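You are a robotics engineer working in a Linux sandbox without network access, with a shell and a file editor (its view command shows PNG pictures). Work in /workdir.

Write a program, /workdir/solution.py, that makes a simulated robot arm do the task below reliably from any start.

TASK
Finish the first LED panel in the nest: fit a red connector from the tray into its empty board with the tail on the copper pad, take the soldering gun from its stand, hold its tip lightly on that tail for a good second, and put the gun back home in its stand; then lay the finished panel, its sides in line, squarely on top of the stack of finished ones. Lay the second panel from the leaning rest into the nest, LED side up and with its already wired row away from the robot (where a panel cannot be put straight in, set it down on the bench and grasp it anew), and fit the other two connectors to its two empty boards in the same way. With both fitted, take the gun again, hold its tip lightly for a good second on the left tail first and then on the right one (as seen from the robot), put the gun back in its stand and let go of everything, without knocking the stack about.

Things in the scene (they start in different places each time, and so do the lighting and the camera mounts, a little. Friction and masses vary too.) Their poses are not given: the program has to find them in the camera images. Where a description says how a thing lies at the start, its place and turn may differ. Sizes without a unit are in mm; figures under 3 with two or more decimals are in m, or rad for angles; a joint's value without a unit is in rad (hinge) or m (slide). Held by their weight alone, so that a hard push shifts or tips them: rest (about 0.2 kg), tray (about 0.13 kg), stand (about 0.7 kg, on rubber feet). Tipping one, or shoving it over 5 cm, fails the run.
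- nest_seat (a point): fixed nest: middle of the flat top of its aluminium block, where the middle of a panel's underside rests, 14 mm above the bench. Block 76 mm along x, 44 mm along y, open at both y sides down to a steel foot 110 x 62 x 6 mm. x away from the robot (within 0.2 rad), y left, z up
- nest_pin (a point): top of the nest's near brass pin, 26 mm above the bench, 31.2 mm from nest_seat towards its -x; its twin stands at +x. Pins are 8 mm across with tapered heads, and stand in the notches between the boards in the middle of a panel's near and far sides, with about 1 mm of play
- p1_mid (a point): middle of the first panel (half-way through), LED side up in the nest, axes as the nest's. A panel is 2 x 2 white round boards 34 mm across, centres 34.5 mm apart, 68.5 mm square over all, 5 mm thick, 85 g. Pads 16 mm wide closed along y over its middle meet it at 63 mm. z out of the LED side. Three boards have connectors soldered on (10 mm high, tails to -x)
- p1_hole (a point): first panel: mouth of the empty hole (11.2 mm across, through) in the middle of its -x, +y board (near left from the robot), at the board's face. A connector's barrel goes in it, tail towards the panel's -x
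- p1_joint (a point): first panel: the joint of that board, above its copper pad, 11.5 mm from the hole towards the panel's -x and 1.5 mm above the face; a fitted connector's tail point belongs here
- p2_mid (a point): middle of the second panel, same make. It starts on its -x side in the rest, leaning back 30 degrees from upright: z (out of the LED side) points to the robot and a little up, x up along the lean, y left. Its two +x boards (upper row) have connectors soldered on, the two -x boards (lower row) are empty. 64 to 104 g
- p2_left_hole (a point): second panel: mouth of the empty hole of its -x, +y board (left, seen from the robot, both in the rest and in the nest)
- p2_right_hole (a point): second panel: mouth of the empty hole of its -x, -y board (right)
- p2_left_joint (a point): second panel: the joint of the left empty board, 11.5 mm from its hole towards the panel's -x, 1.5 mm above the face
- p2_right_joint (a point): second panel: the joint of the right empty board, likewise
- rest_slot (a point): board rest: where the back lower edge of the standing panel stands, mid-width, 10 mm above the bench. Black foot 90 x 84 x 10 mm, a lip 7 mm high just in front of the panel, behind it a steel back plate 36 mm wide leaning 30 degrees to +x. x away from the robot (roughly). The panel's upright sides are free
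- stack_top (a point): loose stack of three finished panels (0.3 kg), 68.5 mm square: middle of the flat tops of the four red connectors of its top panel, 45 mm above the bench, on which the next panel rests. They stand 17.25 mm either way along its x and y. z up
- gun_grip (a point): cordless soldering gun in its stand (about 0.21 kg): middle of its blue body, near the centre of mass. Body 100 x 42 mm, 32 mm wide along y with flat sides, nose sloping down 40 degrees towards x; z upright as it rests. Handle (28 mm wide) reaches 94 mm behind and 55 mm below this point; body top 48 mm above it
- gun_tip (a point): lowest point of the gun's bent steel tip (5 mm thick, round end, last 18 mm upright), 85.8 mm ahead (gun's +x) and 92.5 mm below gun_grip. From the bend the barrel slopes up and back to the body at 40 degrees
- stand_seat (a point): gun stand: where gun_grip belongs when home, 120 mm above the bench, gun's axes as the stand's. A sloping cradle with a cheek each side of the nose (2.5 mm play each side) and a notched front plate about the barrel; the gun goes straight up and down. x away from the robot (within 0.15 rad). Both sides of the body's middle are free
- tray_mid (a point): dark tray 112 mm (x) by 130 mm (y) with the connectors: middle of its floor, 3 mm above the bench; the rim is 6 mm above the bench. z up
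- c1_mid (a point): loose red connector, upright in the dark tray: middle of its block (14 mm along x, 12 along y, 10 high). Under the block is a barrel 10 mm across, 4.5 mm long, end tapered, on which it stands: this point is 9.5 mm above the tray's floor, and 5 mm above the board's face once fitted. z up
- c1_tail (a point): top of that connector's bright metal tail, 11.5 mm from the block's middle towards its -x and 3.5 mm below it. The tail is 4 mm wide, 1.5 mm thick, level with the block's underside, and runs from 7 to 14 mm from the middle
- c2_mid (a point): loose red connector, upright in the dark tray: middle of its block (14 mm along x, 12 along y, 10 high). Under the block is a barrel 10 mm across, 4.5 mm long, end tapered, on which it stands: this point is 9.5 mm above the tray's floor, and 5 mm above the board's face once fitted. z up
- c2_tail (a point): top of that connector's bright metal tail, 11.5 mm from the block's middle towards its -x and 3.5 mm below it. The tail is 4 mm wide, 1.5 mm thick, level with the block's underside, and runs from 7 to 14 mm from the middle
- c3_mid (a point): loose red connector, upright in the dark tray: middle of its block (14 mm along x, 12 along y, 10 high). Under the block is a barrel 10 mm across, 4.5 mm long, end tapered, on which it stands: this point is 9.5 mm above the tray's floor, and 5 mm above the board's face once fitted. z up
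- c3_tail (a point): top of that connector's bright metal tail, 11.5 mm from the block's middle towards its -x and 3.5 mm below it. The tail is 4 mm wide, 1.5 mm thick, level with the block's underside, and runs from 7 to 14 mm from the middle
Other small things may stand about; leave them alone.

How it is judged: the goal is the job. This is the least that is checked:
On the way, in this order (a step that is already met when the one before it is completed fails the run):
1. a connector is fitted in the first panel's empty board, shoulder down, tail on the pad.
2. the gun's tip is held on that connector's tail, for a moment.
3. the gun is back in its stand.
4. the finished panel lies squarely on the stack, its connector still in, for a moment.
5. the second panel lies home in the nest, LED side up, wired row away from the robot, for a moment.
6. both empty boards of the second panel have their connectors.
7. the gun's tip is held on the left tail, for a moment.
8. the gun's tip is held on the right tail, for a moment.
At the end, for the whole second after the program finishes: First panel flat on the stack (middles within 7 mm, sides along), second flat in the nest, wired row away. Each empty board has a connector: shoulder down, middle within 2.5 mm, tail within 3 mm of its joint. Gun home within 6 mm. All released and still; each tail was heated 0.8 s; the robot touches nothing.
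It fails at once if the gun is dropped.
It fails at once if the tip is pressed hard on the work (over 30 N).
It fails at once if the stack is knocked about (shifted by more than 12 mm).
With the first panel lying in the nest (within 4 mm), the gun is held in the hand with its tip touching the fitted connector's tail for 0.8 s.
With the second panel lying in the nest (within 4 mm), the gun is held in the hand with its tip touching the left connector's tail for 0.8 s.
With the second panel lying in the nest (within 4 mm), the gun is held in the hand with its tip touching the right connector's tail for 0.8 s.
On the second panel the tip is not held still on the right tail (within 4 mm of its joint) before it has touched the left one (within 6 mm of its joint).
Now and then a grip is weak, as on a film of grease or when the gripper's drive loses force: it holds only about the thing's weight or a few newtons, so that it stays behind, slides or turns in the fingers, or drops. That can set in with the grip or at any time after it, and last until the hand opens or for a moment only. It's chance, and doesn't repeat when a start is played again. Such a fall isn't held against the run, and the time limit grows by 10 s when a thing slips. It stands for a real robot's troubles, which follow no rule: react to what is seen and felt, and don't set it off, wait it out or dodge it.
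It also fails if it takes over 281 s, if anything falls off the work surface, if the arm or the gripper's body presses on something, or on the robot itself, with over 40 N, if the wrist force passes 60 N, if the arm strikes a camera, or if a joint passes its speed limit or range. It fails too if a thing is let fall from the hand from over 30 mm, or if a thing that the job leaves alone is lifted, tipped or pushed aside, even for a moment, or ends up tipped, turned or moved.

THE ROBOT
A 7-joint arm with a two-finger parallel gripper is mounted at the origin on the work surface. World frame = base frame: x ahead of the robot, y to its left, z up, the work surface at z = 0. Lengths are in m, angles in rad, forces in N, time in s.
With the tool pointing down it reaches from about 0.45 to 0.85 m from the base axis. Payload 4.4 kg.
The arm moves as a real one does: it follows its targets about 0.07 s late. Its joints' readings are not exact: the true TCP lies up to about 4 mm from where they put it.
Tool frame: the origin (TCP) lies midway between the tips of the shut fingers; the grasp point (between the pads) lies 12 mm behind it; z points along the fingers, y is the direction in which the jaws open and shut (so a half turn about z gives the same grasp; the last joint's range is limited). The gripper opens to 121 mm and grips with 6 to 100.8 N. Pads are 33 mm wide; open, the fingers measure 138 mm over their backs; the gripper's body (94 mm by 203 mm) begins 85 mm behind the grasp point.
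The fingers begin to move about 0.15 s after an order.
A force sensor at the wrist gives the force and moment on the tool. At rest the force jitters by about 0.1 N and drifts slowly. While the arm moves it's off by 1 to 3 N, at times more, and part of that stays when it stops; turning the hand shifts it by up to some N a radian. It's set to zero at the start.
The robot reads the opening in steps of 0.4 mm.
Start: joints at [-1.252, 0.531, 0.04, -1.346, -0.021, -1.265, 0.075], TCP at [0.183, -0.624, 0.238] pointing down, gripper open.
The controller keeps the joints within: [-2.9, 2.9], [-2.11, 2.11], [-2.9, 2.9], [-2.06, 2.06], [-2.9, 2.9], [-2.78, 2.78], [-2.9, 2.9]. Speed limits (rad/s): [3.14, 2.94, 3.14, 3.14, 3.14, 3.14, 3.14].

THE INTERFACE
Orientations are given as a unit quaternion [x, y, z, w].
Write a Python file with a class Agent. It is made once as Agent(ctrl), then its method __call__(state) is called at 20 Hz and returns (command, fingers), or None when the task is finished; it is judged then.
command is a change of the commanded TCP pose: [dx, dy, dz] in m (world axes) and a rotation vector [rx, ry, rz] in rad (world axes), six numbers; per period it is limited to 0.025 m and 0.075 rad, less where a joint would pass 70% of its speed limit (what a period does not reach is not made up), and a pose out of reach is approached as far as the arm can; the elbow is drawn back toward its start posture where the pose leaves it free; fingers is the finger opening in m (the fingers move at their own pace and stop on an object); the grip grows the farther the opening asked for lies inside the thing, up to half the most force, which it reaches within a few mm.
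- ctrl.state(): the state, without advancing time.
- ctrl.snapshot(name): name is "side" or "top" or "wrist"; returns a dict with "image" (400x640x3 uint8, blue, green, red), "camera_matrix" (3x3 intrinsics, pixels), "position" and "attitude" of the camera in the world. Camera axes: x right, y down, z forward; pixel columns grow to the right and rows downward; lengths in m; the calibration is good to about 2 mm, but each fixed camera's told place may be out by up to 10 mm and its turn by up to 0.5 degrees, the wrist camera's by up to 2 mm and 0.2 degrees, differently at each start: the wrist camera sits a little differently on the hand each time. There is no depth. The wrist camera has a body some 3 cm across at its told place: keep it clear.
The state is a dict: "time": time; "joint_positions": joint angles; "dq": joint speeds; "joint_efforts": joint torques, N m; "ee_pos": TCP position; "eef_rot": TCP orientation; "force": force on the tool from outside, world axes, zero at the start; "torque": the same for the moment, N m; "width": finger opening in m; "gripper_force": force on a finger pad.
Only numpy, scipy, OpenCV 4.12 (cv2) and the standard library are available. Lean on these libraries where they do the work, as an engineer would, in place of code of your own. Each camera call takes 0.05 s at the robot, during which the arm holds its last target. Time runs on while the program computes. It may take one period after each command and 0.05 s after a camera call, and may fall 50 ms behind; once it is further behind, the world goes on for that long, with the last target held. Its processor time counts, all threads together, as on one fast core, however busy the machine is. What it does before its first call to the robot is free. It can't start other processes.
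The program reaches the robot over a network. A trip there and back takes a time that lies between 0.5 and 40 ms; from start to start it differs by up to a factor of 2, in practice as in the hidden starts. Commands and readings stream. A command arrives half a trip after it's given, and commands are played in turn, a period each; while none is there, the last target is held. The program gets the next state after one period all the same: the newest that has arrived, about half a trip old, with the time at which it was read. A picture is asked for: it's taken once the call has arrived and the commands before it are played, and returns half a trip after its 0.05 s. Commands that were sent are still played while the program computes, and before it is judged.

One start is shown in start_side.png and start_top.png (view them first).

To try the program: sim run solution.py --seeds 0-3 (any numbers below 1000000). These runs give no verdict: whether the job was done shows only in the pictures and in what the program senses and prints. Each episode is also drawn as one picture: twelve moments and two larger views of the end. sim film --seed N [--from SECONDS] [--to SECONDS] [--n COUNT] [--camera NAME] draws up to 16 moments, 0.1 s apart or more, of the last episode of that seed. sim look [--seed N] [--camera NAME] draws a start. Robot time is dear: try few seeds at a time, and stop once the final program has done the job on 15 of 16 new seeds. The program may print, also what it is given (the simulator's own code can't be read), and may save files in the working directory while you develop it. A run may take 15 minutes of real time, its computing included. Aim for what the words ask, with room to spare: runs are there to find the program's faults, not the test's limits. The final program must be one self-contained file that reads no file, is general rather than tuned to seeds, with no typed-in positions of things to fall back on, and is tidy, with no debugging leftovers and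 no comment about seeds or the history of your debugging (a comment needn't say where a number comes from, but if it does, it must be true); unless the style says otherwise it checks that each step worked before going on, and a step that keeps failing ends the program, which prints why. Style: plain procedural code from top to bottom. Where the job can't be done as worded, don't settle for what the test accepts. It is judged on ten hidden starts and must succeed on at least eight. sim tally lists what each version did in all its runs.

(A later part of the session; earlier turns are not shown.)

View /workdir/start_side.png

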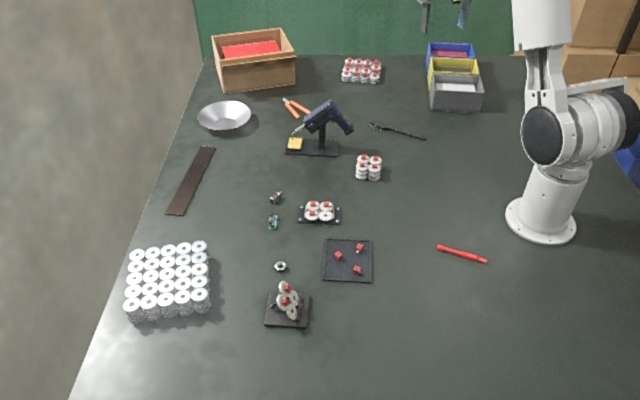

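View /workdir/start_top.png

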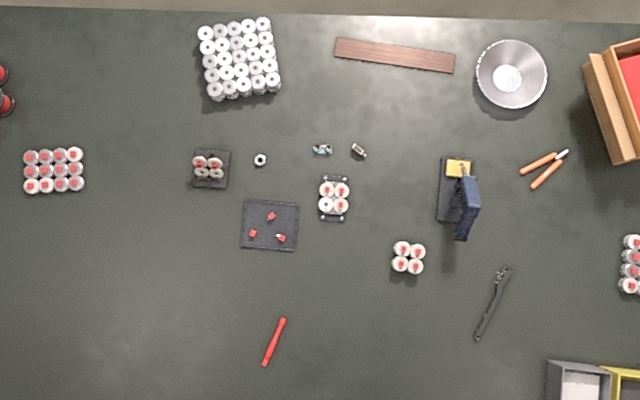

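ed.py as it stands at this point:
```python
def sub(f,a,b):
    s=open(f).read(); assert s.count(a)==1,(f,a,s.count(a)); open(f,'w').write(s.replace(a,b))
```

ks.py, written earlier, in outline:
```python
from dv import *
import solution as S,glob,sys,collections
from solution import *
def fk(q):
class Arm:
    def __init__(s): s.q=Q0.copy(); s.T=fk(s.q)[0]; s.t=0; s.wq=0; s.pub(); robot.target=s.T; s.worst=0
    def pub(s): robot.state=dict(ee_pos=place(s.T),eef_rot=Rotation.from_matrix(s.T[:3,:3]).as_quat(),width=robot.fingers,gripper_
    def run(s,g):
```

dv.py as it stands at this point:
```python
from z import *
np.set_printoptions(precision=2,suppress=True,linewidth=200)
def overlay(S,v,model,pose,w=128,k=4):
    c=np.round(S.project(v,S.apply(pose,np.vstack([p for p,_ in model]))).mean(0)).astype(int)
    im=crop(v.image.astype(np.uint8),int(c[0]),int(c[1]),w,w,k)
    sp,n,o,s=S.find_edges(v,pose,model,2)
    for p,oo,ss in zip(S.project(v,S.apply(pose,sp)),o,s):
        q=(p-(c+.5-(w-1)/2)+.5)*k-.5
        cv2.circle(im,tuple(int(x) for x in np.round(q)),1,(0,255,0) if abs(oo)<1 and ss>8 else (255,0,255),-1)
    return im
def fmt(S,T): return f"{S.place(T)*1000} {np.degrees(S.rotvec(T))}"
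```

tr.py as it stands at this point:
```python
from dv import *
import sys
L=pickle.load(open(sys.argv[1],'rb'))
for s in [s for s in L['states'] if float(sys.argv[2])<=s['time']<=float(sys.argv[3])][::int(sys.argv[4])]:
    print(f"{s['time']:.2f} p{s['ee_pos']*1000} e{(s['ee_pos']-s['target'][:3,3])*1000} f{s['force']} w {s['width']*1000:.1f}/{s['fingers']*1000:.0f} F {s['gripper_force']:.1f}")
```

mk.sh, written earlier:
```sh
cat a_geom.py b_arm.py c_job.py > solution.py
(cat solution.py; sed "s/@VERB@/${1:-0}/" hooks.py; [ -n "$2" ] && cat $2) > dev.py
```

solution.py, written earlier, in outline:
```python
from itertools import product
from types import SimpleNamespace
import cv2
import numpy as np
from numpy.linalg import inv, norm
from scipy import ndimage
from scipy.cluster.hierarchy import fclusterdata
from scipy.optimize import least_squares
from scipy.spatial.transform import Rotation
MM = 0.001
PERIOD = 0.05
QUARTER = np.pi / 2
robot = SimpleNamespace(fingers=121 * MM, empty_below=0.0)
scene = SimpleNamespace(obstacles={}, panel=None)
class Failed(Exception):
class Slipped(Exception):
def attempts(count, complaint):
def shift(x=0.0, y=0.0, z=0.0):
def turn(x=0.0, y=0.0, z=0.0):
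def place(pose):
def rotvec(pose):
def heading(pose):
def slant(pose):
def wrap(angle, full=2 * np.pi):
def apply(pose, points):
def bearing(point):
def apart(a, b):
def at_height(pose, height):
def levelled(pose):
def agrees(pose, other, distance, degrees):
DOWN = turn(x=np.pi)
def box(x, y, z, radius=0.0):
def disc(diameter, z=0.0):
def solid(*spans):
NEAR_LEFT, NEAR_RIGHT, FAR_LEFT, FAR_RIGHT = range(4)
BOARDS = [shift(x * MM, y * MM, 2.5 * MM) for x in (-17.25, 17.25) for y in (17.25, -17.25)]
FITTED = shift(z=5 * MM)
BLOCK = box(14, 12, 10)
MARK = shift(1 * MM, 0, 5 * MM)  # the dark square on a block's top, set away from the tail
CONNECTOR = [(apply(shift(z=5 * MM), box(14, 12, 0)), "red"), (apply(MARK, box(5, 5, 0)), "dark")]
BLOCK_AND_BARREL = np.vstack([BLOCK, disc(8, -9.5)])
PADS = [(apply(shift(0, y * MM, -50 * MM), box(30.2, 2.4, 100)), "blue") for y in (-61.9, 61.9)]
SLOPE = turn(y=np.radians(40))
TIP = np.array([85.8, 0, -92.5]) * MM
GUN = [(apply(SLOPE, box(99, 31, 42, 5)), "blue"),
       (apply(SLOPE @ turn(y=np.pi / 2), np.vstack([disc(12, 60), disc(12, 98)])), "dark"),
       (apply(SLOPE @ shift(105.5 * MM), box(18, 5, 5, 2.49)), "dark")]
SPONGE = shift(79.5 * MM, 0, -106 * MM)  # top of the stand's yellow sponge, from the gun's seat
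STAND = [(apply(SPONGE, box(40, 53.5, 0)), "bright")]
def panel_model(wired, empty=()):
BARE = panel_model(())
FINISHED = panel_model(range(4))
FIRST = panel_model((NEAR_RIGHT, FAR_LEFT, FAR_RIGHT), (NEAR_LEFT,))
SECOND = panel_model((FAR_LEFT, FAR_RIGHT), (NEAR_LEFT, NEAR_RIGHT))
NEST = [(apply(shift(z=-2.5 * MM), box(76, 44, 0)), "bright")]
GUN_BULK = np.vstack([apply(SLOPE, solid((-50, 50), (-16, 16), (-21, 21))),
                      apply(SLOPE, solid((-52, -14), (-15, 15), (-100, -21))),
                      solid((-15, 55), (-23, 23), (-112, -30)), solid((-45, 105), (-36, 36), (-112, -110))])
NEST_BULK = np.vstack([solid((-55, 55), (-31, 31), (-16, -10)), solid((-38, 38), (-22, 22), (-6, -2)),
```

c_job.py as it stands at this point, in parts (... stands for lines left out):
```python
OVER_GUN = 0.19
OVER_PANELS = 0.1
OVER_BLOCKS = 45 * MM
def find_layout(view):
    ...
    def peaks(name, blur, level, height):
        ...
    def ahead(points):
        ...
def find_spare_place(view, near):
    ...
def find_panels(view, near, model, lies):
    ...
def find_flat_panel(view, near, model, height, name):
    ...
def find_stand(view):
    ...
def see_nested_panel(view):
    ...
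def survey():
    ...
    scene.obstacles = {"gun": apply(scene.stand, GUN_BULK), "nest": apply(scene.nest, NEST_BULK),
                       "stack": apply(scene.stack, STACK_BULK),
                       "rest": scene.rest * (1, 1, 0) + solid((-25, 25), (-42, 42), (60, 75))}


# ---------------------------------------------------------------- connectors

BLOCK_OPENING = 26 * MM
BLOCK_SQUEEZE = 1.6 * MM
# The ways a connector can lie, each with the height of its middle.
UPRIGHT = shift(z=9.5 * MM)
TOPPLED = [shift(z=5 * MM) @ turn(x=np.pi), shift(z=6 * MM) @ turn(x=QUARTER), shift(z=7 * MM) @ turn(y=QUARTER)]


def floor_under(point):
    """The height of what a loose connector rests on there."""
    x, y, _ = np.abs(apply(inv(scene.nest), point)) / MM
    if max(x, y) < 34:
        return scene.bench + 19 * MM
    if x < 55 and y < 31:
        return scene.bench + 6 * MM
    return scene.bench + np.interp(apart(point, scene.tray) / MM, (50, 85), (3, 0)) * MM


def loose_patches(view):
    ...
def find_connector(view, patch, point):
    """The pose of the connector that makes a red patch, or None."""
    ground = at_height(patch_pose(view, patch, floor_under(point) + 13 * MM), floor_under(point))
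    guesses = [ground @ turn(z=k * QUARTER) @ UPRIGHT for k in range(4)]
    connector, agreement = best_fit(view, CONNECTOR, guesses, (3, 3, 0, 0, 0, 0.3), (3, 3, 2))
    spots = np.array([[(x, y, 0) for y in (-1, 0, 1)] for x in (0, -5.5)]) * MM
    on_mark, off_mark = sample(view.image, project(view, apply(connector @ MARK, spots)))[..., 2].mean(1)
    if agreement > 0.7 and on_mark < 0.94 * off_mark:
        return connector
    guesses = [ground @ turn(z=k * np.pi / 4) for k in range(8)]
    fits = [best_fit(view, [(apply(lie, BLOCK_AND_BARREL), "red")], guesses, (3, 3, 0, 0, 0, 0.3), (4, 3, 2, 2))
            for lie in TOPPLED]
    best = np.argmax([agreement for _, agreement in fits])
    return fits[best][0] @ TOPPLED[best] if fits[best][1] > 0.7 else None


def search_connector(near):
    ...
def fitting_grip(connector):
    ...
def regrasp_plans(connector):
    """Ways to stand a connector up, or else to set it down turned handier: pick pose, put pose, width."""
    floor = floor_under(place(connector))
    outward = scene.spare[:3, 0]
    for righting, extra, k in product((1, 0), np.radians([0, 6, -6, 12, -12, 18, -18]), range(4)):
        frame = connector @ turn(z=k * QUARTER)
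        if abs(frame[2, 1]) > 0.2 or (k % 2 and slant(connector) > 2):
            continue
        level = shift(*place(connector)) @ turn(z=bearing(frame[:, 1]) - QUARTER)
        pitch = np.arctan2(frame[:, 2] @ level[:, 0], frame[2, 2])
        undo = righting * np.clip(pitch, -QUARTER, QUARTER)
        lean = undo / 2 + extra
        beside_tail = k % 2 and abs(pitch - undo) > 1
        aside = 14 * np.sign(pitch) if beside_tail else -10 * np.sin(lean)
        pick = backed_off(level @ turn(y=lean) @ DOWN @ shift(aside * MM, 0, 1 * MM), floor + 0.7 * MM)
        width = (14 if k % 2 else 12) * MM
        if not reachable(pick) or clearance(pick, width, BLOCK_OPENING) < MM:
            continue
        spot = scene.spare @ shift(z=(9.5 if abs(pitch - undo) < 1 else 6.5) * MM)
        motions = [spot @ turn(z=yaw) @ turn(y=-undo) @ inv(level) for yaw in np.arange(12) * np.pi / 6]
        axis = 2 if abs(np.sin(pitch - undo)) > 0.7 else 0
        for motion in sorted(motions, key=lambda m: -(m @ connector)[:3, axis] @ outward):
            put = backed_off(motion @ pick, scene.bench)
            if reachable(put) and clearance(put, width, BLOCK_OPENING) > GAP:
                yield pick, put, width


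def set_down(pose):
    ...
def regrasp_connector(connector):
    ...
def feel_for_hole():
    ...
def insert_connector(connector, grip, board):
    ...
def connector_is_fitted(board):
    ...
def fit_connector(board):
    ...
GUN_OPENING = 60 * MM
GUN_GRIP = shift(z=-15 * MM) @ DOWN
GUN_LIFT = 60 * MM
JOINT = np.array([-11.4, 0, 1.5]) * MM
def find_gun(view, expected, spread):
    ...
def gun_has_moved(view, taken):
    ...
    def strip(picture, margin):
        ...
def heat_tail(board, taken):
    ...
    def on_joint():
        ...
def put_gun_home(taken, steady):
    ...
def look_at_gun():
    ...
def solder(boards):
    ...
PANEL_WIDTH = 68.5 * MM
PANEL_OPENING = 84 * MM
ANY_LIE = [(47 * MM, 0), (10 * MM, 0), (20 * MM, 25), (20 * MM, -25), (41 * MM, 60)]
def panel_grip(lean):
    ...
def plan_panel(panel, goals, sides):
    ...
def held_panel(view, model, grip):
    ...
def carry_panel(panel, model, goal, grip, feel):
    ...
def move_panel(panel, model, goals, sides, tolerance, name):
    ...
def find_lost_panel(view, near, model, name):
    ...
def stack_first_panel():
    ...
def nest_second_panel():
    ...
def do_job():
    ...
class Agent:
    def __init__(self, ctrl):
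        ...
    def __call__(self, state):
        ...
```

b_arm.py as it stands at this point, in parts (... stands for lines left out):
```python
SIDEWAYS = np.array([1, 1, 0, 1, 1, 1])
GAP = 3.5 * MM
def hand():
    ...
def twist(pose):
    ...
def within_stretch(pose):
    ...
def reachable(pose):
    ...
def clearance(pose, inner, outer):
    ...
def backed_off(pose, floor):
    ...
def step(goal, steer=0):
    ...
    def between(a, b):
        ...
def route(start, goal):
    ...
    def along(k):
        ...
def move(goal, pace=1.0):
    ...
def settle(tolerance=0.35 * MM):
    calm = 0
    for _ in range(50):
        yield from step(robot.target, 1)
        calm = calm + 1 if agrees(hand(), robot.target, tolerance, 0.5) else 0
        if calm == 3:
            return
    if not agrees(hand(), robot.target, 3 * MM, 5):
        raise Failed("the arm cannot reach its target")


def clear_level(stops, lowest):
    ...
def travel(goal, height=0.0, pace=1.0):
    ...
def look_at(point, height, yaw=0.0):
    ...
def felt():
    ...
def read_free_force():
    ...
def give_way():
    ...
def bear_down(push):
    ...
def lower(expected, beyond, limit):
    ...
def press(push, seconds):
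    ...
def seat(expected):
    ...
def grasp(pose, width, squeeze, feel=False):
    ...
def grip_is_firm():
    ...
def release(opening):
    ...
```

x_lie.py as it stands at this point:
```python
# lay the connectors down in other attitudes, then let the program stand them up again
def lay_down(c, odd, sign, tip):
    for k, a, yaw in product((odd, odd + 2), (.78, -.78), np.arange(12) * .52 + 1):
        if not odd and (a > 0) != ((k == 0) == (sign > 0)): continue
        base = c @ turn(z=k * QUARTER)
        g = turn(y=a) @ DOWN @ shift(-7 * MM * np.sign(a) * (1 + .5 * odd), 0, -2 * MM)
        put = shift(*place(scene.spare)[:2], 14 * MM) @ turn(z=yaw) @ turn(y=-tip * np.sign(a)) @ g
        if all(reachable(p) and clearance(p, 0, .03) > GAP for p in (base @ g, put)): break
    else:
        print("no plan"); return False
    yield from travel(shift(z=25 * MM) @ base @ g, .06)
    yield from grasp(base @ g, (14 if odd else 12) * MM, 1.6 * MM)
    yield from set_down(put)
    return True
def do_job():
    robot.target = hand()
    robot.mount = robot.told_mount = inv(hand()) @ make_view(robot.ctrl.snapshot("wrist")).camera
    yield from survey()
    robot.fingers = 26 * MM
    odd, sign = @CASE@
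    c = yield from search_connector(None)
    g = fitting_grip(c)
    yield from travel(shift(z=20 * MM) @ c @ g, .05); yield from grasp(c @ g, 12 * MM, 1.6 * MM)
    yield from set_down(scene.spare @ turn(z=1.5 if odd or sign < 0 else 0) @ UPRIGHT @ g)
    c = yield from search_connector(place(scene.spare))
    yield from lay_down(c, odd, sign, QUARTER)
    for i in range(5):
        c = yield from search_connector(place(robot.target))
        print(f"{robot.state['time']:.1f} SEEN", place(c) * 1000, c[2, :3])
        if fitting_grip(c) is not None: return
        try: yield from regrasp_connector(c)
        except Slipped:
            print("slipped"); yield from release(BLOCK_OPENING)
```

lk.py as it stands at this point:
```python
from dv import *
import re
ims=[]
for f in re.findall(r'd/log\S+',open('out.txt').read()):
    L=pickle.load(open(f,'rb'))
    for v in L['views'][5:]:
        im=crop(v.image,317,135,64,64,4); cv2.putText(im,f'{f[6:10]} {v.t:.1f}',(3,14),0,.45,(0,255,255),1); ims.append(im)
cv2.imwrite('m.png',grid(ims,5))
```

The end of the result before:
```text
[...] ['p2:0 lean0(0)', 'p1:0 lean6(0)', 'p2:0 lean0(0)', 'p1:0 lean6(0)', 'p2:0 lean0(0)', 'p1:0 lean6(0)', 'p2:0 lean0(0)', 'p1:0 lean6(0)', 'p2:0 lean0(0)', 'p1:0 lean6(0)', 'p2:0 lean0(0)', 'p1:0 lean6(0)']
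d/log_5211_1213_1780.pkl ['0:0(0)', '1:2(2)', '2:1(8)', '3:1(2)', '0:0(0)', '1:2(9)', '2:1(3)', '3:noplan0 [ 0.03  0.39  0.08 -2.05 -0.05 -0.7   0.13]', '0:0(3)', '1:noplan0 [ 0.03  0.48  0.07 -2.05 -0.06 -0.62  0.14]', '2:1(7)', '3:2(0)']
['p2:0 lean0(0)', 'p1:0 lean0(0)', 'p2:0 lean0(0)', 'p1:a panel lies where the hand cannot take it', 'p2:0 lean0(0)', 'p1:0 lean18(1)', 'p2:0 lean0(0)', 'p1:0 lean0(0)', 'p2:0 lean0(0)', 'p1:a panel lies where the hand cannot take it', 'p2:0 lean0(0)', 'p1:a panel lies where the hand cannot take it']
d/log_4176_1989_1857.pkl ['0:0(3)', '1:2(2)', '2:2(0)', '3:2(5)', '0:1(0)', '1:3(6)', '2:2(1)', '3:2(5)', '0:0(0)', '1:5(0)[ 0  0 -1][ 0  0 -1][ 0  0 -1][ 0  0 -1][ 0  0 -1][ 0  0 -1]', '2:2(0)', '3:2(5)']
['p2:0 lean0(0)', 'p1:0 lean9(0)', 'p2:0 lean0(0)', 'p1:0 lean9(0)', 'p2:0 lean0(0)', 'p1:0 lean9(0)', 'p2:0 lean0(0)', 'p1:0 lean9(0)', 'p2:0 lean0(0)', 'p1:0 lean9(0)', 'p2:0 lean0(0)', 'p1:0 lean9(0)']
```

```bash
cd /workdir; python3 - <<'E'
from ed import sub
f='c_job.py'
sub(f,'BLOCK_OPENING = 26 * MM','BLOCK_OPENING = 23 * MM')
sub(f,'''    return fits[best][0] @ TOPPLED[best] if fits[best][1] > 0.7 else None
''','''    connector, agreement = fits[best][0] @ TOPPLED[best], fits[best][1]
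    if upside_down(connector):
        spots = np.array([[(x, y, -5) for y in range(-5, 6)] for x in (-11, 11)]) * MM
        contrast = sample(view.image, project(view, apply(connector, spots)))[..., 1].std(1)
        connector = connector @ turn(z=np.pi * contrast.argmax())
    return connector if agreement > 0.7 else None
''')
sub(f,'def floor_under(','''def upside_down(connector):
    return connector[2, 2] < -0.7


def floor_under(''')
sub(f,'(k % 2 and slant(connector) > 2)','(k % 2 and upside_down(connector))')
sub(f,'''        undo = righting *''','''        if upside_down(connector):
            pitch = np.pi * (k - 1)  # turn it over with the tail going up
        undo = righting *''')
sub(f,'''        axis = 2 if abs(np.sin(pitch - undo)) > 0.7 else 0
        for motion in sorted(motions, key=lambda m: -(m @ connector)[:3, axis] @ outward):
''','''        # The side that the next grasp leans to should face away from the robot.
        side = connector[:3, :3] @ (np.cos(pitch - undo), 0, abs(np.sin(pitch - undo)))
        for motion in sorted(motions, key=lambda m: -scene.spare[:3, 0] @ m[:3, :3] @ side):
''')
sub(f,'    outward = scene.spare[:3, 0]\n','')
sub('b_arm.py','''    calm = 0
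    for _ in range(50):
        yield from step(robot.target, 1)
        calm = calm + 1 if agrees(hand(), robot.target, tolerance, 0.5) else 0
        if calm == 3:
            return
    if not agrees(hand(), robot.target, 3 * MM, 5):
        raise Failed("the arm cannot reach its target")
''','''    """Steer onto the target and stay; the longer that takes, the less is asked."""
    calm = 0
    for tick in attempts(120, "the arm cannot reach its target"):
        yield from step(robot.target, 1)
        slack = max(1, tick / 25)
        calm = calm + 1 if agrees(hand(), robot.target, tolerance * slack, 0.5 * slack) else 0
        if calm == 3:
            return
''')
sub('x_lie.py','turn(z=1.5 if odd or sign < 0 else 0)','turn(z=1.5 if odd else -1.7 if sign < 0 else 0)')
E
sh mk.sh; python3 ks.py | grep log | sed 's/\[ [^]]*\]//g'; sh mk.sh 1 x_lie.py; sed -i 's/@CASE@/[(0, 1), (0, -1), (1, 1)][int(np.argmin(abs(scene.stack[0, 3] - np.array([.418, .453, .476]))))]/' dev.py;  sim run dev.py --seeds 35,25,34 > out.txt; cat out.txt; python3 lk.py
```

View /workdir/m.png

```text
d/log_5109_1372_301.pkl ['0:0(0)', '1:2(4)', '2:noplan0 ', '3:2(0)', '0:1(0)', '1:5(0)', '2:1(9)', '3:2(0)', '0:0(0)', '1:2(4)', '2:1(2)', '3:1(2)']
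d/log_4113_1980_1896.pkl ['0:0(0)', '1:2(0)', '2:2(21)', '3:1(1)', '0:0(1)', '1:2(2)', '2:2(21)', '3:2(26)', '0:0(0)', '1:5(0)', '2:2(5)', '3:1(31)']
d/log_4185_1936_2323.pkl ['0:0(0)', '1:2(0)', '2:1(3)', '3:1(0)', '0:1(24)', '1:noplan0 ', '2:2(21)', '3:1(0)', '0:0(0)', '1:5(0)', '2:1(5)', '3:1(27)']
d/log_5211_1213_1780.pkl ['0:0(0)', '1:2(2)', '2:1(8)', '3:1(2)', '0:0(0)', '1:2(9)', '2:1(3)', '3:noplan0 ', '0:0(3)', '1:noplan0 ', '2:1(7)', '3:2(0)']
d/log_4176_1989_1857.pkl ['0:0(3)', '1:5(0)', '2:2(0)', '3:2(5)', '0:1(0)', '1:2(11)', '2:2(1)', '3:2(5)', '0:0(0)', '1:2(6)', '2:2(0)', '3:2(5)']
seed 35: ran (31.87 s, 0.17 s of it while the program computed)
  peaks (forces smoothed over 0.04 s; joint_speed as a share of its limit): {'wrist_N': 5.67, 'joint_speed': 0.39}
  printed:
    16.8 grasp w=11.3 F=41.8 q=[ 0.54  0.59 -0.06 -1.98  0.06 -0.57 -0.22]
    22.4 lower set_down:774 dz=-0.3 f=[-0.4  -0.53  2.28]
    no plan
    30.5 SEEN [414.97 371.18   7.38] [0. 0. 1.]
    d/log_4176_1989_305.pkl
seed 25: ran (67.33 s, 0.2 s of it while the program computed)
  peaks (forces smoothed over 0.04 s; joint_speed as a share of its limit): {'wrist_N': 4.56, 'joint_speed': 0.6}
  printed:
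    18.2 grasp w=11.3 F=37.6 q=[ 0.51  0.58 -0.02 -2.    0.1  -0.6  -2.2 ]
    28.8 lower set_down:774 dz=-7.0 f=[-0.45  0.27  3.88]
    36.8 grasp w=10.9 F=15.3 q=[ 1.49  0.98 -0.32 -1.68 -0.45 -1.01  2.47]
    45.0 lower set_down:774 dz=0.3 f=[0.17 0.61 2.96]
    47.7 SEEN [368.34 389.27   5.89] [-1.  0.  0.]
    53.0 lower grasp:510 dz=0.5 f=[-0.01  0.04 -0.2 ]
    53.5 grasp w=11.3 F=33.8 q=[ 0.77  1.1   0.17 -1.1  -0.05 -1.73  0.15]
    61.9 lower set_down:774 dz=0.3 f=[-1.38  0.33  2.4 ]
    66.0 SEEN [363.89 392.95   8.39] [0. 0. 1.]
    d/log_4113_1980_659.pkl
seed 34: ran (83.84 s, 0.25 s of it while the program computed)
  peaks (forces smoothed over 0.04 s; joint_speed as a share of its limit): {'wrist_N': 5.42, 'joint_speed': 0.68}
  printed:
    14.5 grasp w=11.3 F=39.2 q=[ 0.38  0.65 -0.2  -1.9   0.21 -0.62  0.74]
    22.6 lower set_down:774 dz=-0.4 f=[-0.39 -0.1   5.72]
    31.0 grasp w=12.8 F=24.1 q=[ 0.59  1.09  0.11 -1.1   0.   -1.73  0.14]
    38.5 lower set_down:774 dz=2.7 f=[ 0.29 -0.6   2.68]
    43.8 SEEN [440.56 302.81   5.08] [0. 1. 0.]
    52.2 lower grasp:510 dz=-0.1 f=[ 0.12 -0.28  0.3 ]
    52.8 grasp w=12.8 F=16.7 q=[-0.04  0.8   0.29 -1.82  0.71 -0.92 -2.38]
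    60.5 lower set_down:774 dz=0.1 f=[-0.88  1.12  2.55]
    64.8 SEEN [431.86 314.63   8.58] [0. 0. 1.]
    69.6 lower grasp:510 dz=0.5 f=[-0.59 -0.06  0.52]
    70.1 grasp w=13.2 F=32.3 q=[ 0.88  0.69 -0.27 -1.83  0.28 -0.66  1.43]
    78.6 lower set_down:774 dz=0.1 f=[-0.82 -0.3   5.69]
    82.5 SEEN [436.22 308.23   8.58] [0. 0. 1.]
    d/log_5211_1213_824.pkl
seed 25 drawn, picture: /workdir/pics/film_26_25.png
seed 34 drawn, picture: /workdir/pics/film_26_34.png
seed 35 drawn, picture: /workdir/pics/film_26_35.png
3 run
```

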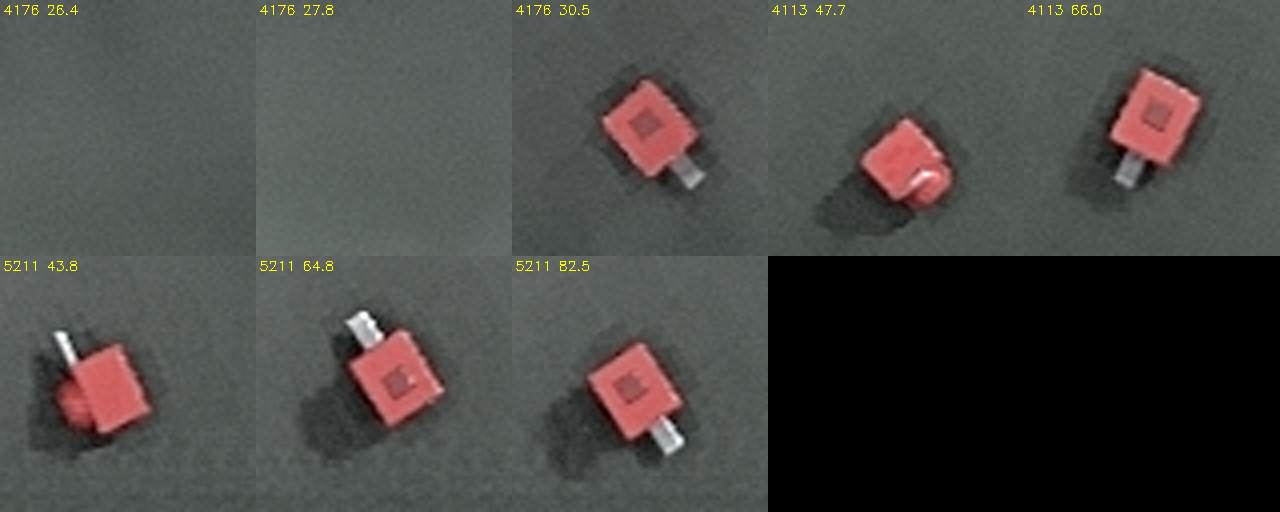

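```bash
cd /workdir; cat > t8.py <<'E'
from ks import *
load('d/log_4176_1989_1857.pkl')
for yaw in np.arange(0,6.3,.5):
    c=scene.spare@turn(z=yaw)@TOPPLED[0]; o=[]
    for n in range(5):
        if fitting_grip(c) is not None: break
        pl=next(regrasp_plans(c)); c=pl[1]@inv(pl[0])@c; c=at_height(c,scene.bench+(.0095 if slant(c)<.1 else .0065))
        o.append((c[2,:3].round().astype(int).tolist(),round(twist(c),1).item(),round(twist(pl[0]),1).item(),round(twist(pl[1]),1).item()))
    print(yaw,o)
E
python3 t8.py
```

```text
0.0 [([1, 0, 0], 0.2, -0.1, 1.5), ([0, 0, 1], -0.1, -1.6, -0.1)]
0.5 [([1, 0, 0], -0.0, 0.4, 1.5), ([0, 0, 1], -0.1, -1.6, -0.1)]
1.0 [([1, 0, 0], 0.0, 0.9, 1.5), ([0, 0, 1], -0.1, -1.6, -0.1)]
1.5 [([1, 0, 0], 2.6, -1.7, -1.6), ([0, 0, 1], -0.1, -1.6, -0.1)]
2.0 [([0, 0, -1], 3.1, -1.2, -0.1), ([0, 0, -1], 3.1, -0.1, -0.1), ([0, 0, -1], 3.1, -0.1, -0.1), ([0, 0, -1], 3.1, -0.1, -0.1), ([0, 0, -1], 3.1, -0.1, -0.1)]
2.5 [([0, 0, -1], 3.1, -0.7, -0.1), ([0, 0, -1], 3.1, -0.1, -0.1), ([0, 0, -1], 3.1, -0.1, -0.1), ([0, 0, -1], 3.1, -0.1, -0.1), ([0, 0, -1], 3.1, -0.1, -0.1)]
3.0 [([0, 0, -1], 3.1, -0.2, -0.1), ([0, 0, -1], 3.1, -0.1, -0.1), ([0, 0, -1], 3.1, -0.1, -0.1), ([0, 0, -1], 3.1, -0.1, -0.1), ([0, 0, -1], 3.1, -0.1, -0.1)]
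3.5 [([0, 0, -1], 3.1, 0.3, -0.1), ([0, 0, -1], 3.1, -0.1, -0.1), ([0, 0, -1], 3.1, -0.1, -0.1), ([0, 0, -1], 3.1, -0.1, -0.1), ([0, 0, -1], 3.1, -0.1, -0.1)]
4.0 [([0, 0, -1], 3.1, 0.8, -0.1), ([0, 0, -1], 3.1, -0.1, -0.1), ([0, 0, -1], 3.1, -0.1, -0.1), ([0, 0, -1], 3.1, -0.1, -0.1), ([0, 0, -1], 3.1, -0.1, -0.1)]
4.5 [([1, 0, 0], 0.2, 1.3, -1.6), ([0, 0, 1], -0.1, -1.6, -0.1)]
5.0 [([1, 0, 0], 0.2, 1.8, -1.6), ([0, 0, 1], -0.1, -1.6, -0.1)]
5.5 [([1, 0, 0], 0.2, -0.8, 1.5), ([0, 0, 1], -0.1, -1.6, -0.1)]
6.0 [([1, 0, 0], 0.1, -0.3, 1.5), ([0, 0, 1], -0.1, -1.6, -0.1)]
```

```bash
cd /workdir; sed -i 's/pitch = np.pi \* (k - 1)/pitch = np.pi * (1 - k)/' c_job.py; sh mk.sh; python3 t8.py | cut -c1-150
cat > x_inj.py <<'E'
# fault injection: loosen the fingers for some ticks, some time after the n-th grasp of a kind
PLANS = @PLANS@
_G = dict(n={}, due=None, ticks=0)
_grasp2, _Agent2 = grasp, Agent
def _plan_now():
    return PLANS[min(PLANS, key=lambda x: abs(x - scene.tray[0]))]
def grasp(pose, width, *a, **k):
    kind = 'c' if width < .02 else 'g' if width < .04 else 'p2' if len(scene.obstacles['rest']) == len(REST_BULK) else 'p1'
    n = _G['n'][kind] = _G['n'].get(kind, 0) + 1
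    if (kind + 'x', n) in _plan_now():
        pose = pose @ shift(_plan_now()[kind + 'x', n] * MM); print("INJECT offset")
    yield from _grasp2(pose, width, *a, **k)
    if (kind, n) in _plan_now():
        d, ticks, w = _plan_now()[kind, n]; _G.update(due=robot.state['time'] + d, ticks=ticks, w=w * MM)
class Agent(_Agent2):
    def __call__(self, state):
        out = _Agent2.__call__(self, state)
        if out is not None and _G['ticks'] and state['time'] > _G['due']:
            _G['ticks'] -= 1
            if not _G['ticks']: print(f"{state['time']:.1f} INJECT at", state['ee_pos'] * 1000)
            return out[0], _G['w']
        return out
E
sh mk.sh 1 x_inj.py; sed -i "s/@PLANS@/{.511:{('c',1):(1.5,5,18),('p1',1):(1.8,5,75)}, .497:{('p2',1):(3.8,5,75),('cx',1):2.5}, .521:{('p2',1):(1.4,5,75),('cx',1):-3}, .435:{('g',1):(2.5,3,33.5),('p1',1):(3.2,5,75),('c',1):(2.7,5,18)}}/" dev.py; sim run dev.py --seeds 0,14,34,10 > out.txt; cat > show.sh <<'E'
grep -v -e held_panel -e 'match [01].[089]. 0' -e look_at_gun -e 'solder:' -e drawn -e calibrate out.txt | sed 's/ q=\[.*//'
E
sh show.sh
```

```text
0.0 [([0, 0, -1], -2.7, -0.1, -2.7), ([-1, 0, 0], 0.4, 0.5, -1.7), ([0, 0, 1], -1.6, -1.7, -1.7)]
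0.5 [([0, 0, -1], -2.7, 0.4, -2.7), ([-1, 0, 0], 1.1, 0.5, -1.7), ([0, 0, 1], 1.5, -1.7, 1.5)]
1.0 [([0, 0, -1], 3.1, -2.2, -0.1), ([-1, 0, 0], -0.1, -0.1, -1.7), ([0, 0, 1], -1.6, -1.7, -1.7)]
1.5 [([-1, 0, 0], 1.8, -1.7, -1.7), ([0, 0, 1], 1.5, -1.7, 1.5)]
2.0 [([-1, 0, 0], 2.4, -1.2, -1.7), ([0, 0, 1], 1.5, -1.7, 1.5)]
2.5 [([-1, 0, 0], 0.4, -0.7, -1.7), ([0, 0, 1], -1.6, -1.7, -1.7)]
3.0 [([-1, 0, 0], 0.3, -0.2, -1.7), ([0, 0, 1], -1.6, -1.7, -1.7)]
3.5 [([-1, 0, 0], 2.6, 0.3, -1.7), ([0, 0, 1], 1.5, -1.7, 1.5)]
4.0 [([-1, 0, 0], 0.0, 0.8, -1.7), ([0, 0, 1], -1.6, -1.7, -1.7)]
4.5 [([-1, 0, 0], 0.0, 1.3, -1.7), ([0, 0, 1], -1.6, -1.7, -1.7)]
5.0 [([-1, 0, 0], 0.0, -1.3, 1.5), ([0, 0, 1], -1.6, -1.7, -1.7)]
5.5 [([0, 0, -1], 3.1, 2.3, -0.1), ([-1, 0, 0], -0.1, -0.1, -1.7), ([0, 0, 1], -1.6, -1.7, -1.7)]
6.0 [([0, 0, -1], -2.7, -0.3, -2.7), ([-1, 0, 0], 0.2, 0.5, -1.7), ([0, 0, 1], -1.6, -1.7, -1.7)]
seed 0: ran (116.13 s, 0.48 s of it while the program computed)
  peaks (forces smoothed over 0.04 s; joint_speed as a share of its limit): {'wrist_N': 4.66, 'joint_speed': 0.7}
  printed:
    15.2 grasp w=11.3 F=35.9
    17.0 INJECT at [520.15  13.6   41.4 ]
    A connector slipped.
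    19.1 connector_is_fitted:831 q=0.09 d=[1.19 2.52 0.  ] [ 0.    0.   -0.18]
    29.6 lower grasp:510 dz=0.3 f=[ 0.08  0.18 -0.35]
    A connector slipped.
    45.0 lower grasp:510 dz=0.4 f=[ 0.07 -0.2  -0.66]
    A connector slipped.
    60.4 lower grasp:510 dz=0.4 f=[ 0.47 -0.11 -0.15]
    A connector slipped.
    75.1 lower grasp:510 dz=0.3 f=[-0.01  0.51 -0.21]
    A connector slipped.
    87.9 lower grasp:510 dz=0.5 f=[-0.68 -0.25  3.06]
    88.5 grasp w=12.8 F=21.3
    94.5 lower set_down:774 dz=0.0 f=[-0.85  0.08  5.3 ]
    104.8 lower grasp:510 dz=0.4 f=[ 0.44  0.28 -0.04]
    105.4 grasp w=12.8 F=19.3
    114.5 lower set_down:774 dz=-0.3 f=[-0.84  0.22  2.05]
    Stopped: a connector will not go into its board.
    d/log_5109_1372_1148.pkl
seed 14: ran (160.76 s, 0.43 s of it while the program computed)
  peaks (forces smoothed over 0.04 s; joint_speed as a share of its limit): {'wrist_N': 11.35, 'joint_speed': 0.45}
  printed:
    INJECT offset
    17.3 grasp w=11.3 F=37.7
    22.5 lower seat:495 dz=3.5 f=[-0.08  0.02  3.92]
    24.4 lower seat:501 dz=-0.6 f=[-0.91  0.61  5.07]
    26.5 connector_is_fitted:831 q=0.99 d=[-0.23 -0.04  0.  ] [ 0.    0.   -1.34]
    31.8 grasp w=31.8 F=12.9
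    The gun slipped.
    36.3 grasp w=31.8 F=50.4
    44.1 lower heat_tail:896 dz=-0.2 f=[-0.28 -0.26  1.6 ]
    52.8 lower put_gun_home:918 dz=0.0 f=[-1.31  0.63  5.02]
    plan [572.79 -56.61  15.41] [ 0.    0.   10.97] -> [416.44 317.82   1.31] [37.35 -0.    0.  ] [ 3.53 80.92]
    57.0 carry_panel:997 q=0.86 d=[ 0.07 -1.3   0.06] [ 0.  0. -0.]
    59.8 grasp w=66.3 F=44.6
    66.0 lower seat:495 dz=0.4 f=[-3.17 -0.89  9.18]
    68.9 move_panel:1042 q=0.98 d=[0.97 1.07 0.06] [-0.85 -0.26 -0.26]
    plan [416.56 319.26   1.37] [ 0.    0.   37.09] -> [ 424.44 -158.82   48.02] [-3.48 -0.    6.  ] [73.98  4.43]
    70.9 carry_panel:997 q=0.86 d=[-0.27 -0.82  0.52] [0.   0.   0.08]
    74.8 lower grasp:510 dz=0.6 f=[-0.33  0.25  4.68]
    75.4 grasp w=66.0 F=29.2
    83.5 lower seat:495 dz=-0.6 f=[0.03 0.8  3.86]
    86.3 move_panel:1042 q=0.99 d=[-0.03  2.01 -0.62] [-0.75  0.35 -0.05]
    plan [626.54 294.67  39.85] [ -3.78 -57.11  -7.39] -> [574.99 -57.6   15.31] [ 8.93 -0.   28.59] [17.25  4.25]
    93.1 carry_panel:997 q=0.70 d=[-0.04 -1.59 -1.15] [-0.   -0.    0.13]
    95.7 grasp w=66.3 F=47.2
    99.7 INJECT at [575.05 207.37  45.27]
    A panel slipped.
    102.8 move_panel:1042 q=0.12 d=[ 2.88 10.02 14.84] [ 5.93 -0.04  0.91]
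    plan [577.9  187.74   5.76] [ -0.67   5.57 -11.58] -> [574.99 -57.6   15.31] [8.93 0.   2.73] [22.25  5.61]
    104.8 carry_panel:997 q=0.98 d=[ 1.65 -0.08 -0.23] [-0.    0.    0.12]
    107.6 lower grasp:510 dz=5.0 f=[-0.43  0.92  6.46]
    108.2 grasp w=66.3 F=42.6
    111.0 carry_panel:1024 q=1.00 d=[ 0.13 -0.78 -0.03] [ 0.    0.   -0.18]
    114.3 lower seat:495 dz=-0.1 f=[-3.32  2.03  3.18]
    116.8 move_panel:1042 q=0.95 d=[ 1.81 -0.13 -0.26] [-0.54 -4.02  0.45]
    plan [576.79 -57.45  15.04] [-0.22 -4.06  9.38] -> [574.99 -57.6   15.31] [ 8.93 -0.    2.01] [4.15 4.7 ]
    119.0 carry_panel:997 q=0.92 d=[ 0.3  -0.96  0.99] [-0.   -0.    0.17]
    123.0 lower grasp:510 dz=-0.1 f=[ 0.34  0.06 -0.07]
    123.5 grasp w=66.3 F=40.7
    125.4 carry_panel:1024 q=1.00 d=[ 0.03 -0.94 -0.02] [ 0.    0.   -0.14]
    127.7 lower seat:495 dz=3.0 f=[-0.36  0.44  5.19]
    131.7 move_panel:1042 q=0.98 d=[-0.13  0.01 -0.55] [-0.4  -3.57 -0.33]
    plan [574.86 -57.61  14.75] [-0.12 -3.59  8.6 ] -> [574.99 -57.6   15.31] [8.93 0.   1.78] [4.47 4.73]
    133.4 carry_panel:997 q=0.94 d=[ 0.34 -0.92  1.23] [0.   0.   0.16]
    137.3 lower grasp:510 dz=-0.0 f=[0.41 0.5  0.12]
    137.8 grasp w=66.3 F=40.6
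    139.7 carry_panel:1024 q=1.00 d=[-0.08 -0.95 -0.  ] [ 0.    0.   -0.12]
    141.8 lower seat:495 dz=2.8 f=[-0.73  0.59  3.27]
    144.9 move_panel:1042 q=0.97 d=[-0.24  0.2  -0.61] [-0.38 -3.69 -0.22]
    plan [574.72 -57.44  14.69] [-0.1  -3.71  8.71] -> [574.99 -57.6   15.31] [ 8.93 -0.    1.84] [4.38 4.72]
    146.7 carry_panel:997 q=0.95 d=[ 0.34 -0.92  1.35] [-0.   -0.    0.15]
    150.6 lower grasp:510 dz=-0.1 f=[-0.33 -0.37 -0.09]
    151.2 grasp w=66.3 F=40.6
    153.0 carry_panel:1024 q=1.00 d=[-0.06 -0.94 -0.01] [ 0.    0.   -0.11]
    155.3 lower seat:495 dz=2.9 f=[-0.81  0.06  3.36]
    159.3 move_panel:1042 q=0.98 d=[-0.24  0.19 -0.63] [-0.29 -3.66 -0.21]
    Stopped: the second panel cannot be laid in its place.
    d/log_4945_1316_1593.pkl
seed 34: ran (160.03 s, 0.36 s of it while the program computed)
  peaks (forces smoothed over 0.04 s; joint_speed as a share of its limit): {'wrist_N': 13.74, 'joint_speed': 0.42}
  printed:
    INJECT offset
    15.2 grasp w=11.3 F=38.4
    20.4 lower seat:495 dz=3.6 f=[-0.18 -0.36  3.08]
    22.3 lower seat:501 dz=-0.4 f=[-0.18  0.91  7.05]
    24.6 connector_is_fitted:831 q=1.00 d=[ 0.33 -0.09  0.  ] [0.   0.   0.49]
    29.8 grasp w=31.8 F=50.3
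    38.1 lower heat_tail:896 dz=-0.4 f=[-0.41  0.27  1.46]
    47.1 lower put_gun_home:918 dz=0.1 f=[-0.53  0.55  4.18]
    plan [539.84 -21.54  15.83] [0.   0.   3.55] -> [ 475.63 -128.97   48.16] [26.15 -0.    0.  ] [4.42 4.25]
    51.7 carry_panel:997 q=0.85 d=[ 0.37 -0.83  0.04] [ 0.    0.   -0.04]
    54.4 grasp w=66.3 F=44.6
    60.4 lower seat:495 dz=-1.4 f=[-0.66  0.53  3.96]
    63.1 move_panel:1042 q=0.99 d=[ 0.47  1.14 -1.13] [-1.2  -0.11 -0.34]
    plan [634.92 317.92  40.56] [  3.43 -57.21   5.99] -> [537.8  -22.31  15.58] [ 4.18 -0.   28.64] [17.25  4.25]
    69.4 carry_panel:997 q=0.72 d=[-0.42 -1.87 -0.43] [-0.   -0.    0.17]
    72.1 grasp w=66.3 F=47.0
    73.7 INJECT at [629.35 315.15  47.66]
    A panel slipped.
    76.1 move_panel:1042 q=0.00 d=[0. 0. 0.] [ 0.  0. -0.]
    plan [484.61 299.12   5.92] [0.   0.   7.73] -> [537.8  -22.31  15.58] [4.18 0.   0.  ] [110.42   5.61]
    77.9 carry_panel:997 q=0.94 d=[-1.02  0.32 -4.29] [ 0.    0.   -0.03]
    80.9 lower grasp:510 dz=5.3 f=[-2.31  0.61 12.95]
    81.5 grasp w=66.0 F=35.4
    85.2 carry_panel:1024 q=1.00 d=[ 0.22 -0.82 -0.01] [ 0.    0.   -0.05]
    89.3 lower seat:495 dz=0.0 f=[-0.33  0.27  4.07]
    91.7 move_panel:1042 q=0.95 d=[-0.16 -0.57 -0.49] [-0.44 -3.13 -0.01]
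    98.7 grasp w=11.3 F=38.0
    104.3 lower seat:495 dz=-0.2 f=[-1.09  0.27  4.86]
    106.6 connector_is_fitted:831 q=1.00 d=[0.4  0.44 0.  ] [0.   0.   0.44]
    116.3 grasp w=11.3 F=38.6
    124.2 lower seat:495 dz=-0.3 f=[-0.42  0.54  3.87]
    126.4 connector_is_fitted:831 q=1.00 d=[-0.44  0.28  0.  ] [0.   0.   0.19]
    131.7 grasp w=31.8 F=50.4
    140.1 lower heat_tail:896 dz=-0.7 f=[-0.44  0.65  1.81]
    148.1 lower heat_tail:896 dz=-0.6 f=[-0.14 -0.08  1.6 ]
    157.0 lower put_gun_home:918 dz=0.1 f=[-1.69  0.54  6.09]
    Job done.
    d/log_5211_1213_1585.pkl
seed 10: ran (26.47 s, 0.23 s of it while the program computed)
  peaks (forces smoothed over 0.04 s; joint_speed as a share of its limit): {'wrist_N': 1.51, 'joint_speed': 0.43}
  printed:
    15.9 grasp w=11.3 F=41.4
    18.9 INJECT at [544.46  40.74  39.44]
    A connector slipped.
    20.9 connector_is_fitted:831 q=0.12 d=[ 1.68 -2.05  0.  ] [0.   0.   0.61]
    Stopped: a connector lies where the hand cannot take it.
    d/log_4322_1983_250.pkl
4 run
```

```bash
cd /workdir; python3 - <<'E'
from dv import *
import solution as S
ims=[]
for f,t0 in [('d/log_5109_1372_1148.pkl',18),('d/log_4322_1983_250.pkl',19)]:
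    L=pickle.load(open(f,'rb'))
    for v in L['views']:
        if v.t>t0:
            im=crop(v.image,317,135,100,100,3); cv2.putText(im,f'{f[6:10]} {v.t:.1f}',(3,14),0,.45,(0,255,255),1); ims.append(im)
L=pickle.load(open('d/log_4945_1316_1593.pkl','rb'))
for t,w,m,g,T,q in L['fits']:
    if w.startswith('move_panel') and 110<t<135:
        v=[v for v in L['views'] if v.t==t][0]; v.image=v.image.astype(np.float32); ims.append(overlay(S,v,m,T,100,3))
cv2.imwrite('m.png',grid(ims,5))
E
```

View /workdir/m.png

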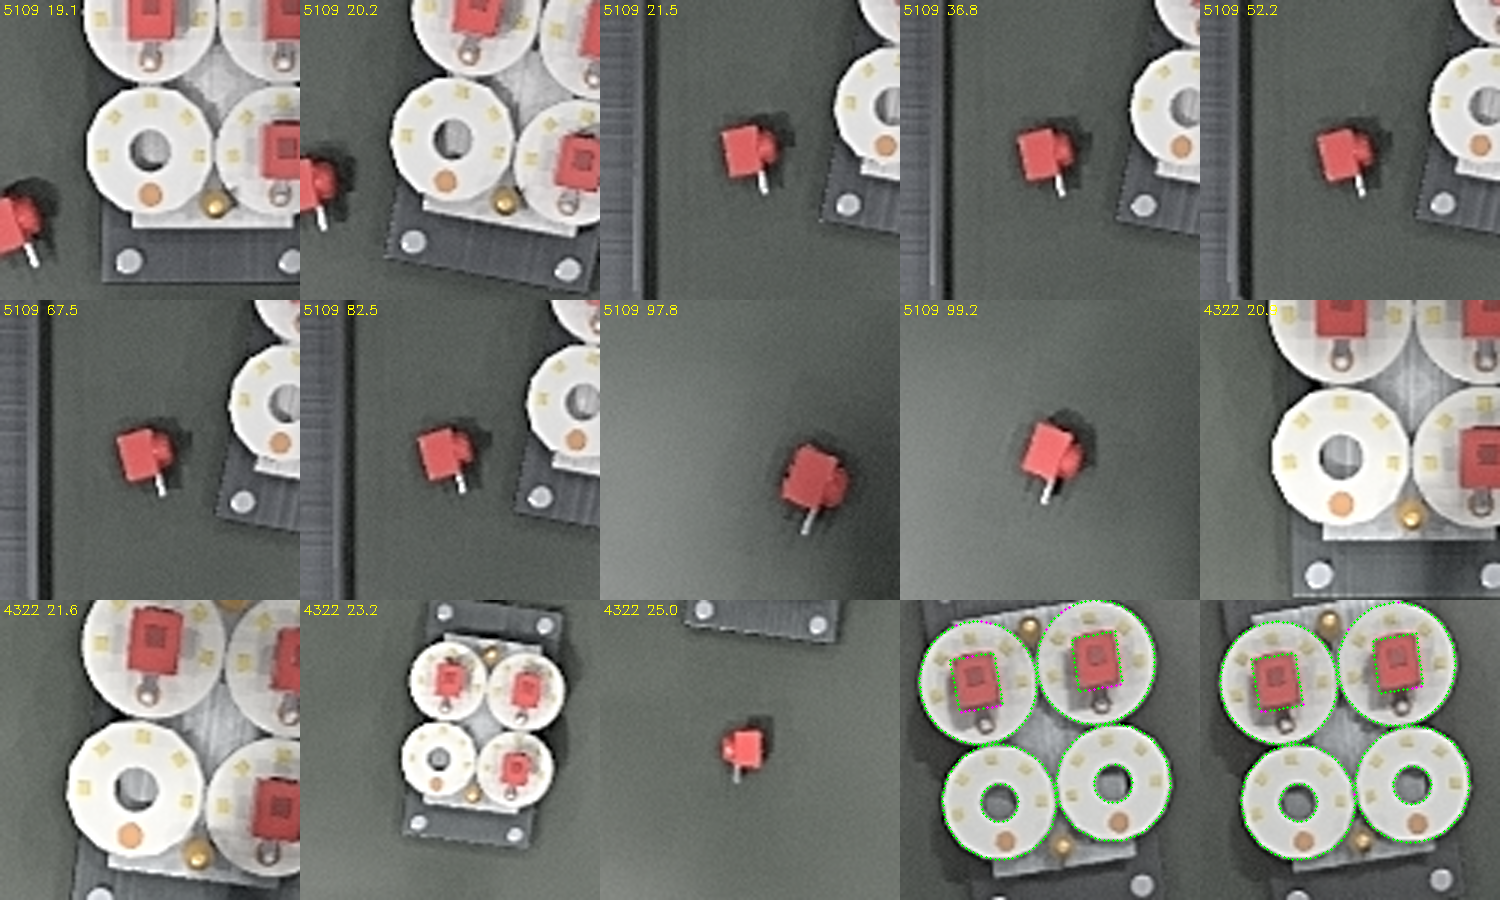

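```bash
cd /workdir; python3 tr.py d/log_5109_1372_1148.pkl 29.6 31 4; cat > t9.py <<'E'
from dv import *
import solution as S,glob
from solution import *
def pm(wired,empty,parts): return ([(apply(b,disc(34)),'bright') for b in BOARDS]+[(apply(BOARDS[i]@FITTED,p),n) for i in wired for p,n in parts]+[(apply(BOARDS[i],disc(11.2)),'dark') for i in empty])
def pm2(wired,empty,parts): 
    m=pm(wired,empty,parts)
    for i in (0,1) if empty else (0,): m[i]=(apply(BOARDS[i],disc(33.2)),'bright')
    return m
for f in sorted(glob.glob('d/log_*')):
    L=pickle.load(open(f,'rb')); V={v.t:v for v in L['views']}
    for t,w,m,g,T,q in L['fits']:
        if w.startswith('move_panel') and q>.9 and T[2,3]>.01:
            v=V[t]; v.image=v.image.astype(np.float32); we=((2,3),(0,1)) if m[-1][1]=='dark' else (range(4),())
            o=[]
            for mm in (pm(*we,[(BLOCK,'red')]),pm(*we,CONNECTOR),pm(*we,[(BLOCK,'red'),CONNECTOR[1]]),pm2(*we,[(BLOCK,'red')]),pm2(*we,CONNECTOR)):
                T,q=fit(v,mm,g,(5,5,5,.1,.1,.1)); o.append(f"{np.degrees(rotvec(inv(g)@T))[:2].round(1)} {q:.2f}")
            print(len(we[0]),o)
E
python3 t9.py
```

```text
29.60 p[518.81  36.58  12.05] e[-0.03 -0.02  0.26] f[ 0.35 -1.31 -3.17] w 22.9/12 F 0.0
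29.80 p[518.81  36.53  12.02] e[-0.04 -0.08  0.23] f[ 0.52 -1.33 -2.93] w 14.7/12 F 0.0
30.00 p[518.84  36.61  12.  ] e[0.   0.01 0.21] f[ 0.56 -1.38 -3.04] w 12.4/12 F 7.9
30.20 p[518.85  36.6   11.98] e[0.   0.   0.19] f[ 0.59 -1.39 -2.94] w 12.4/12 F 8.1
30.40 p[518.82  36.57  12.04] e[-0.02 -0.03  0.25] f[ 0.64 -1.35 -2.78] w 12.4/12 F 8.1
30.60 p[518.83  36.56  12.04] e[-0.01 -0.04  0.24] f[ 0.68 -1.45 -2.67] w 12.4/12 F 8.1
30.80 p[518.83  36.57  12.02] e[-0.01 -0.04 -0.27] f[ 0.6  -1.37 -3.09] w 12.4/18 F 8.1
31.00 p[518.7   36.53  12.41] e[-0.14 -0.08 -0.73] f[ 0.49 -1.49 -2.8 ] w 17.1/23 F 0.0
4 ['[-1.1 -0.9] 0.97', '[-1.  -0.9] 0.98', '[-1.2 -1.1] 0.97', '[-0.5 -0.1] 0.97', '[-0.6 -0.4] 0.98']
2 ['[-0.3 -3.3] 0.99', '[-0.3 -1.8] 1.00', '[-0.4 -2.6] 0.99', '[-0.3 -0.1] 0.99', '[-0.4 -0.5] 1.00']
4 ['[-1.1  1. ] 0.97', '[-0.9  0.8] 0.93', '[-1.1  1. ] 0.93', '[-0.8  1.6] 0.96', '[-0.4  1.3] 0.93']
2 ['[-0.5 -1.9] 0.95', '[-0.3 -0.6] 0.95', '[-0.4 -0.9] 0.94', '[-0.5  0.5] 0.96', '[-0.4  0.5] 0.96']
4 ['[-1.2  0.2] 0.95', '[-1.1 -0. ] 0.94', '[-1.3  0. ] 0.93', '[-0.6  1. ] 0.94', '[-0.6  0.5] 0.92']
2 ['[-0.3 -2.1] 0.92', '[-0.4 -1. ] 0.94', '[-0.5 -1.5] 0.92', '[-0.3  0.1] 0.94', '[-0.3 -0.2] 0.95']
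4 ['[-0.7  0.3] 0.99', '[-0.8 -0.2] 0.96', '[-0.8 -0. ] 0.96', '[-0.1  1.2] 0.99', '[-0.4  0.4] 0.95']
2 ['[-0.5 -4. ] 0.95', '[-0.4 -2.4] 0.98', '[-0.5 -3.3] 0.96', '[-0.5 -0.5] 0.97', '[-0.4 -0.7] 0.98']
2 ['[-0.4 -3.6] 0.98', '[-0.3 -2.1] 0.99', '[-0.3 -2.9] 0.98', '[-0.4 -0.1] 0.99', '[-0.4 -0.5] 0.99']
2 ['[-0.4 -3.7] 0.97', '[-0.4 -2.1] 0.99', '[-0.3 -2.9] 0.97', '[-0.3 -0.1] 0.98', '[-0.4 -0.3] 0.99']
2 ['[-0.3 -3.7] 0.98', '[-0.4 -2.2] 0.99', '[-0.3 -3. ] 0.99', '[-0.2 -0.2] 0.99', '[-0.3 -0.6] 0.99']
4 ['[-1.2 -0.1] 0.99', '[-1.2 -0.3] 0.98', '[-1.3 -0.3] 0.98', '[-0.5  0.6] 0.98', '[-0.8  0.2] 0.98']
2 ['[-0.4 -3.1] 0.95', '[-0.4 -2. ] 0.97', '[-0.5 -2.4] 0.96', '[-0.5  0.1] 0.96', '[-0.5 -0.7] 0.97']
4 ['[-1.1 -0.8] 0.98', '[-1.1 -0.7] 0.98', '[-1.2 -0.8] 0.98', '[-0.2  0.1] 0.98', '[-0.7 -0.2] 0.98']
2 ['[-0.2 -2.9] 0.94', '[-0.3 -1.5] 0.95', '[-0.3 -1.9] 0.94', '[-0.4  0.1] 0.95', '[-0.4 -0.4] 0.96']
```

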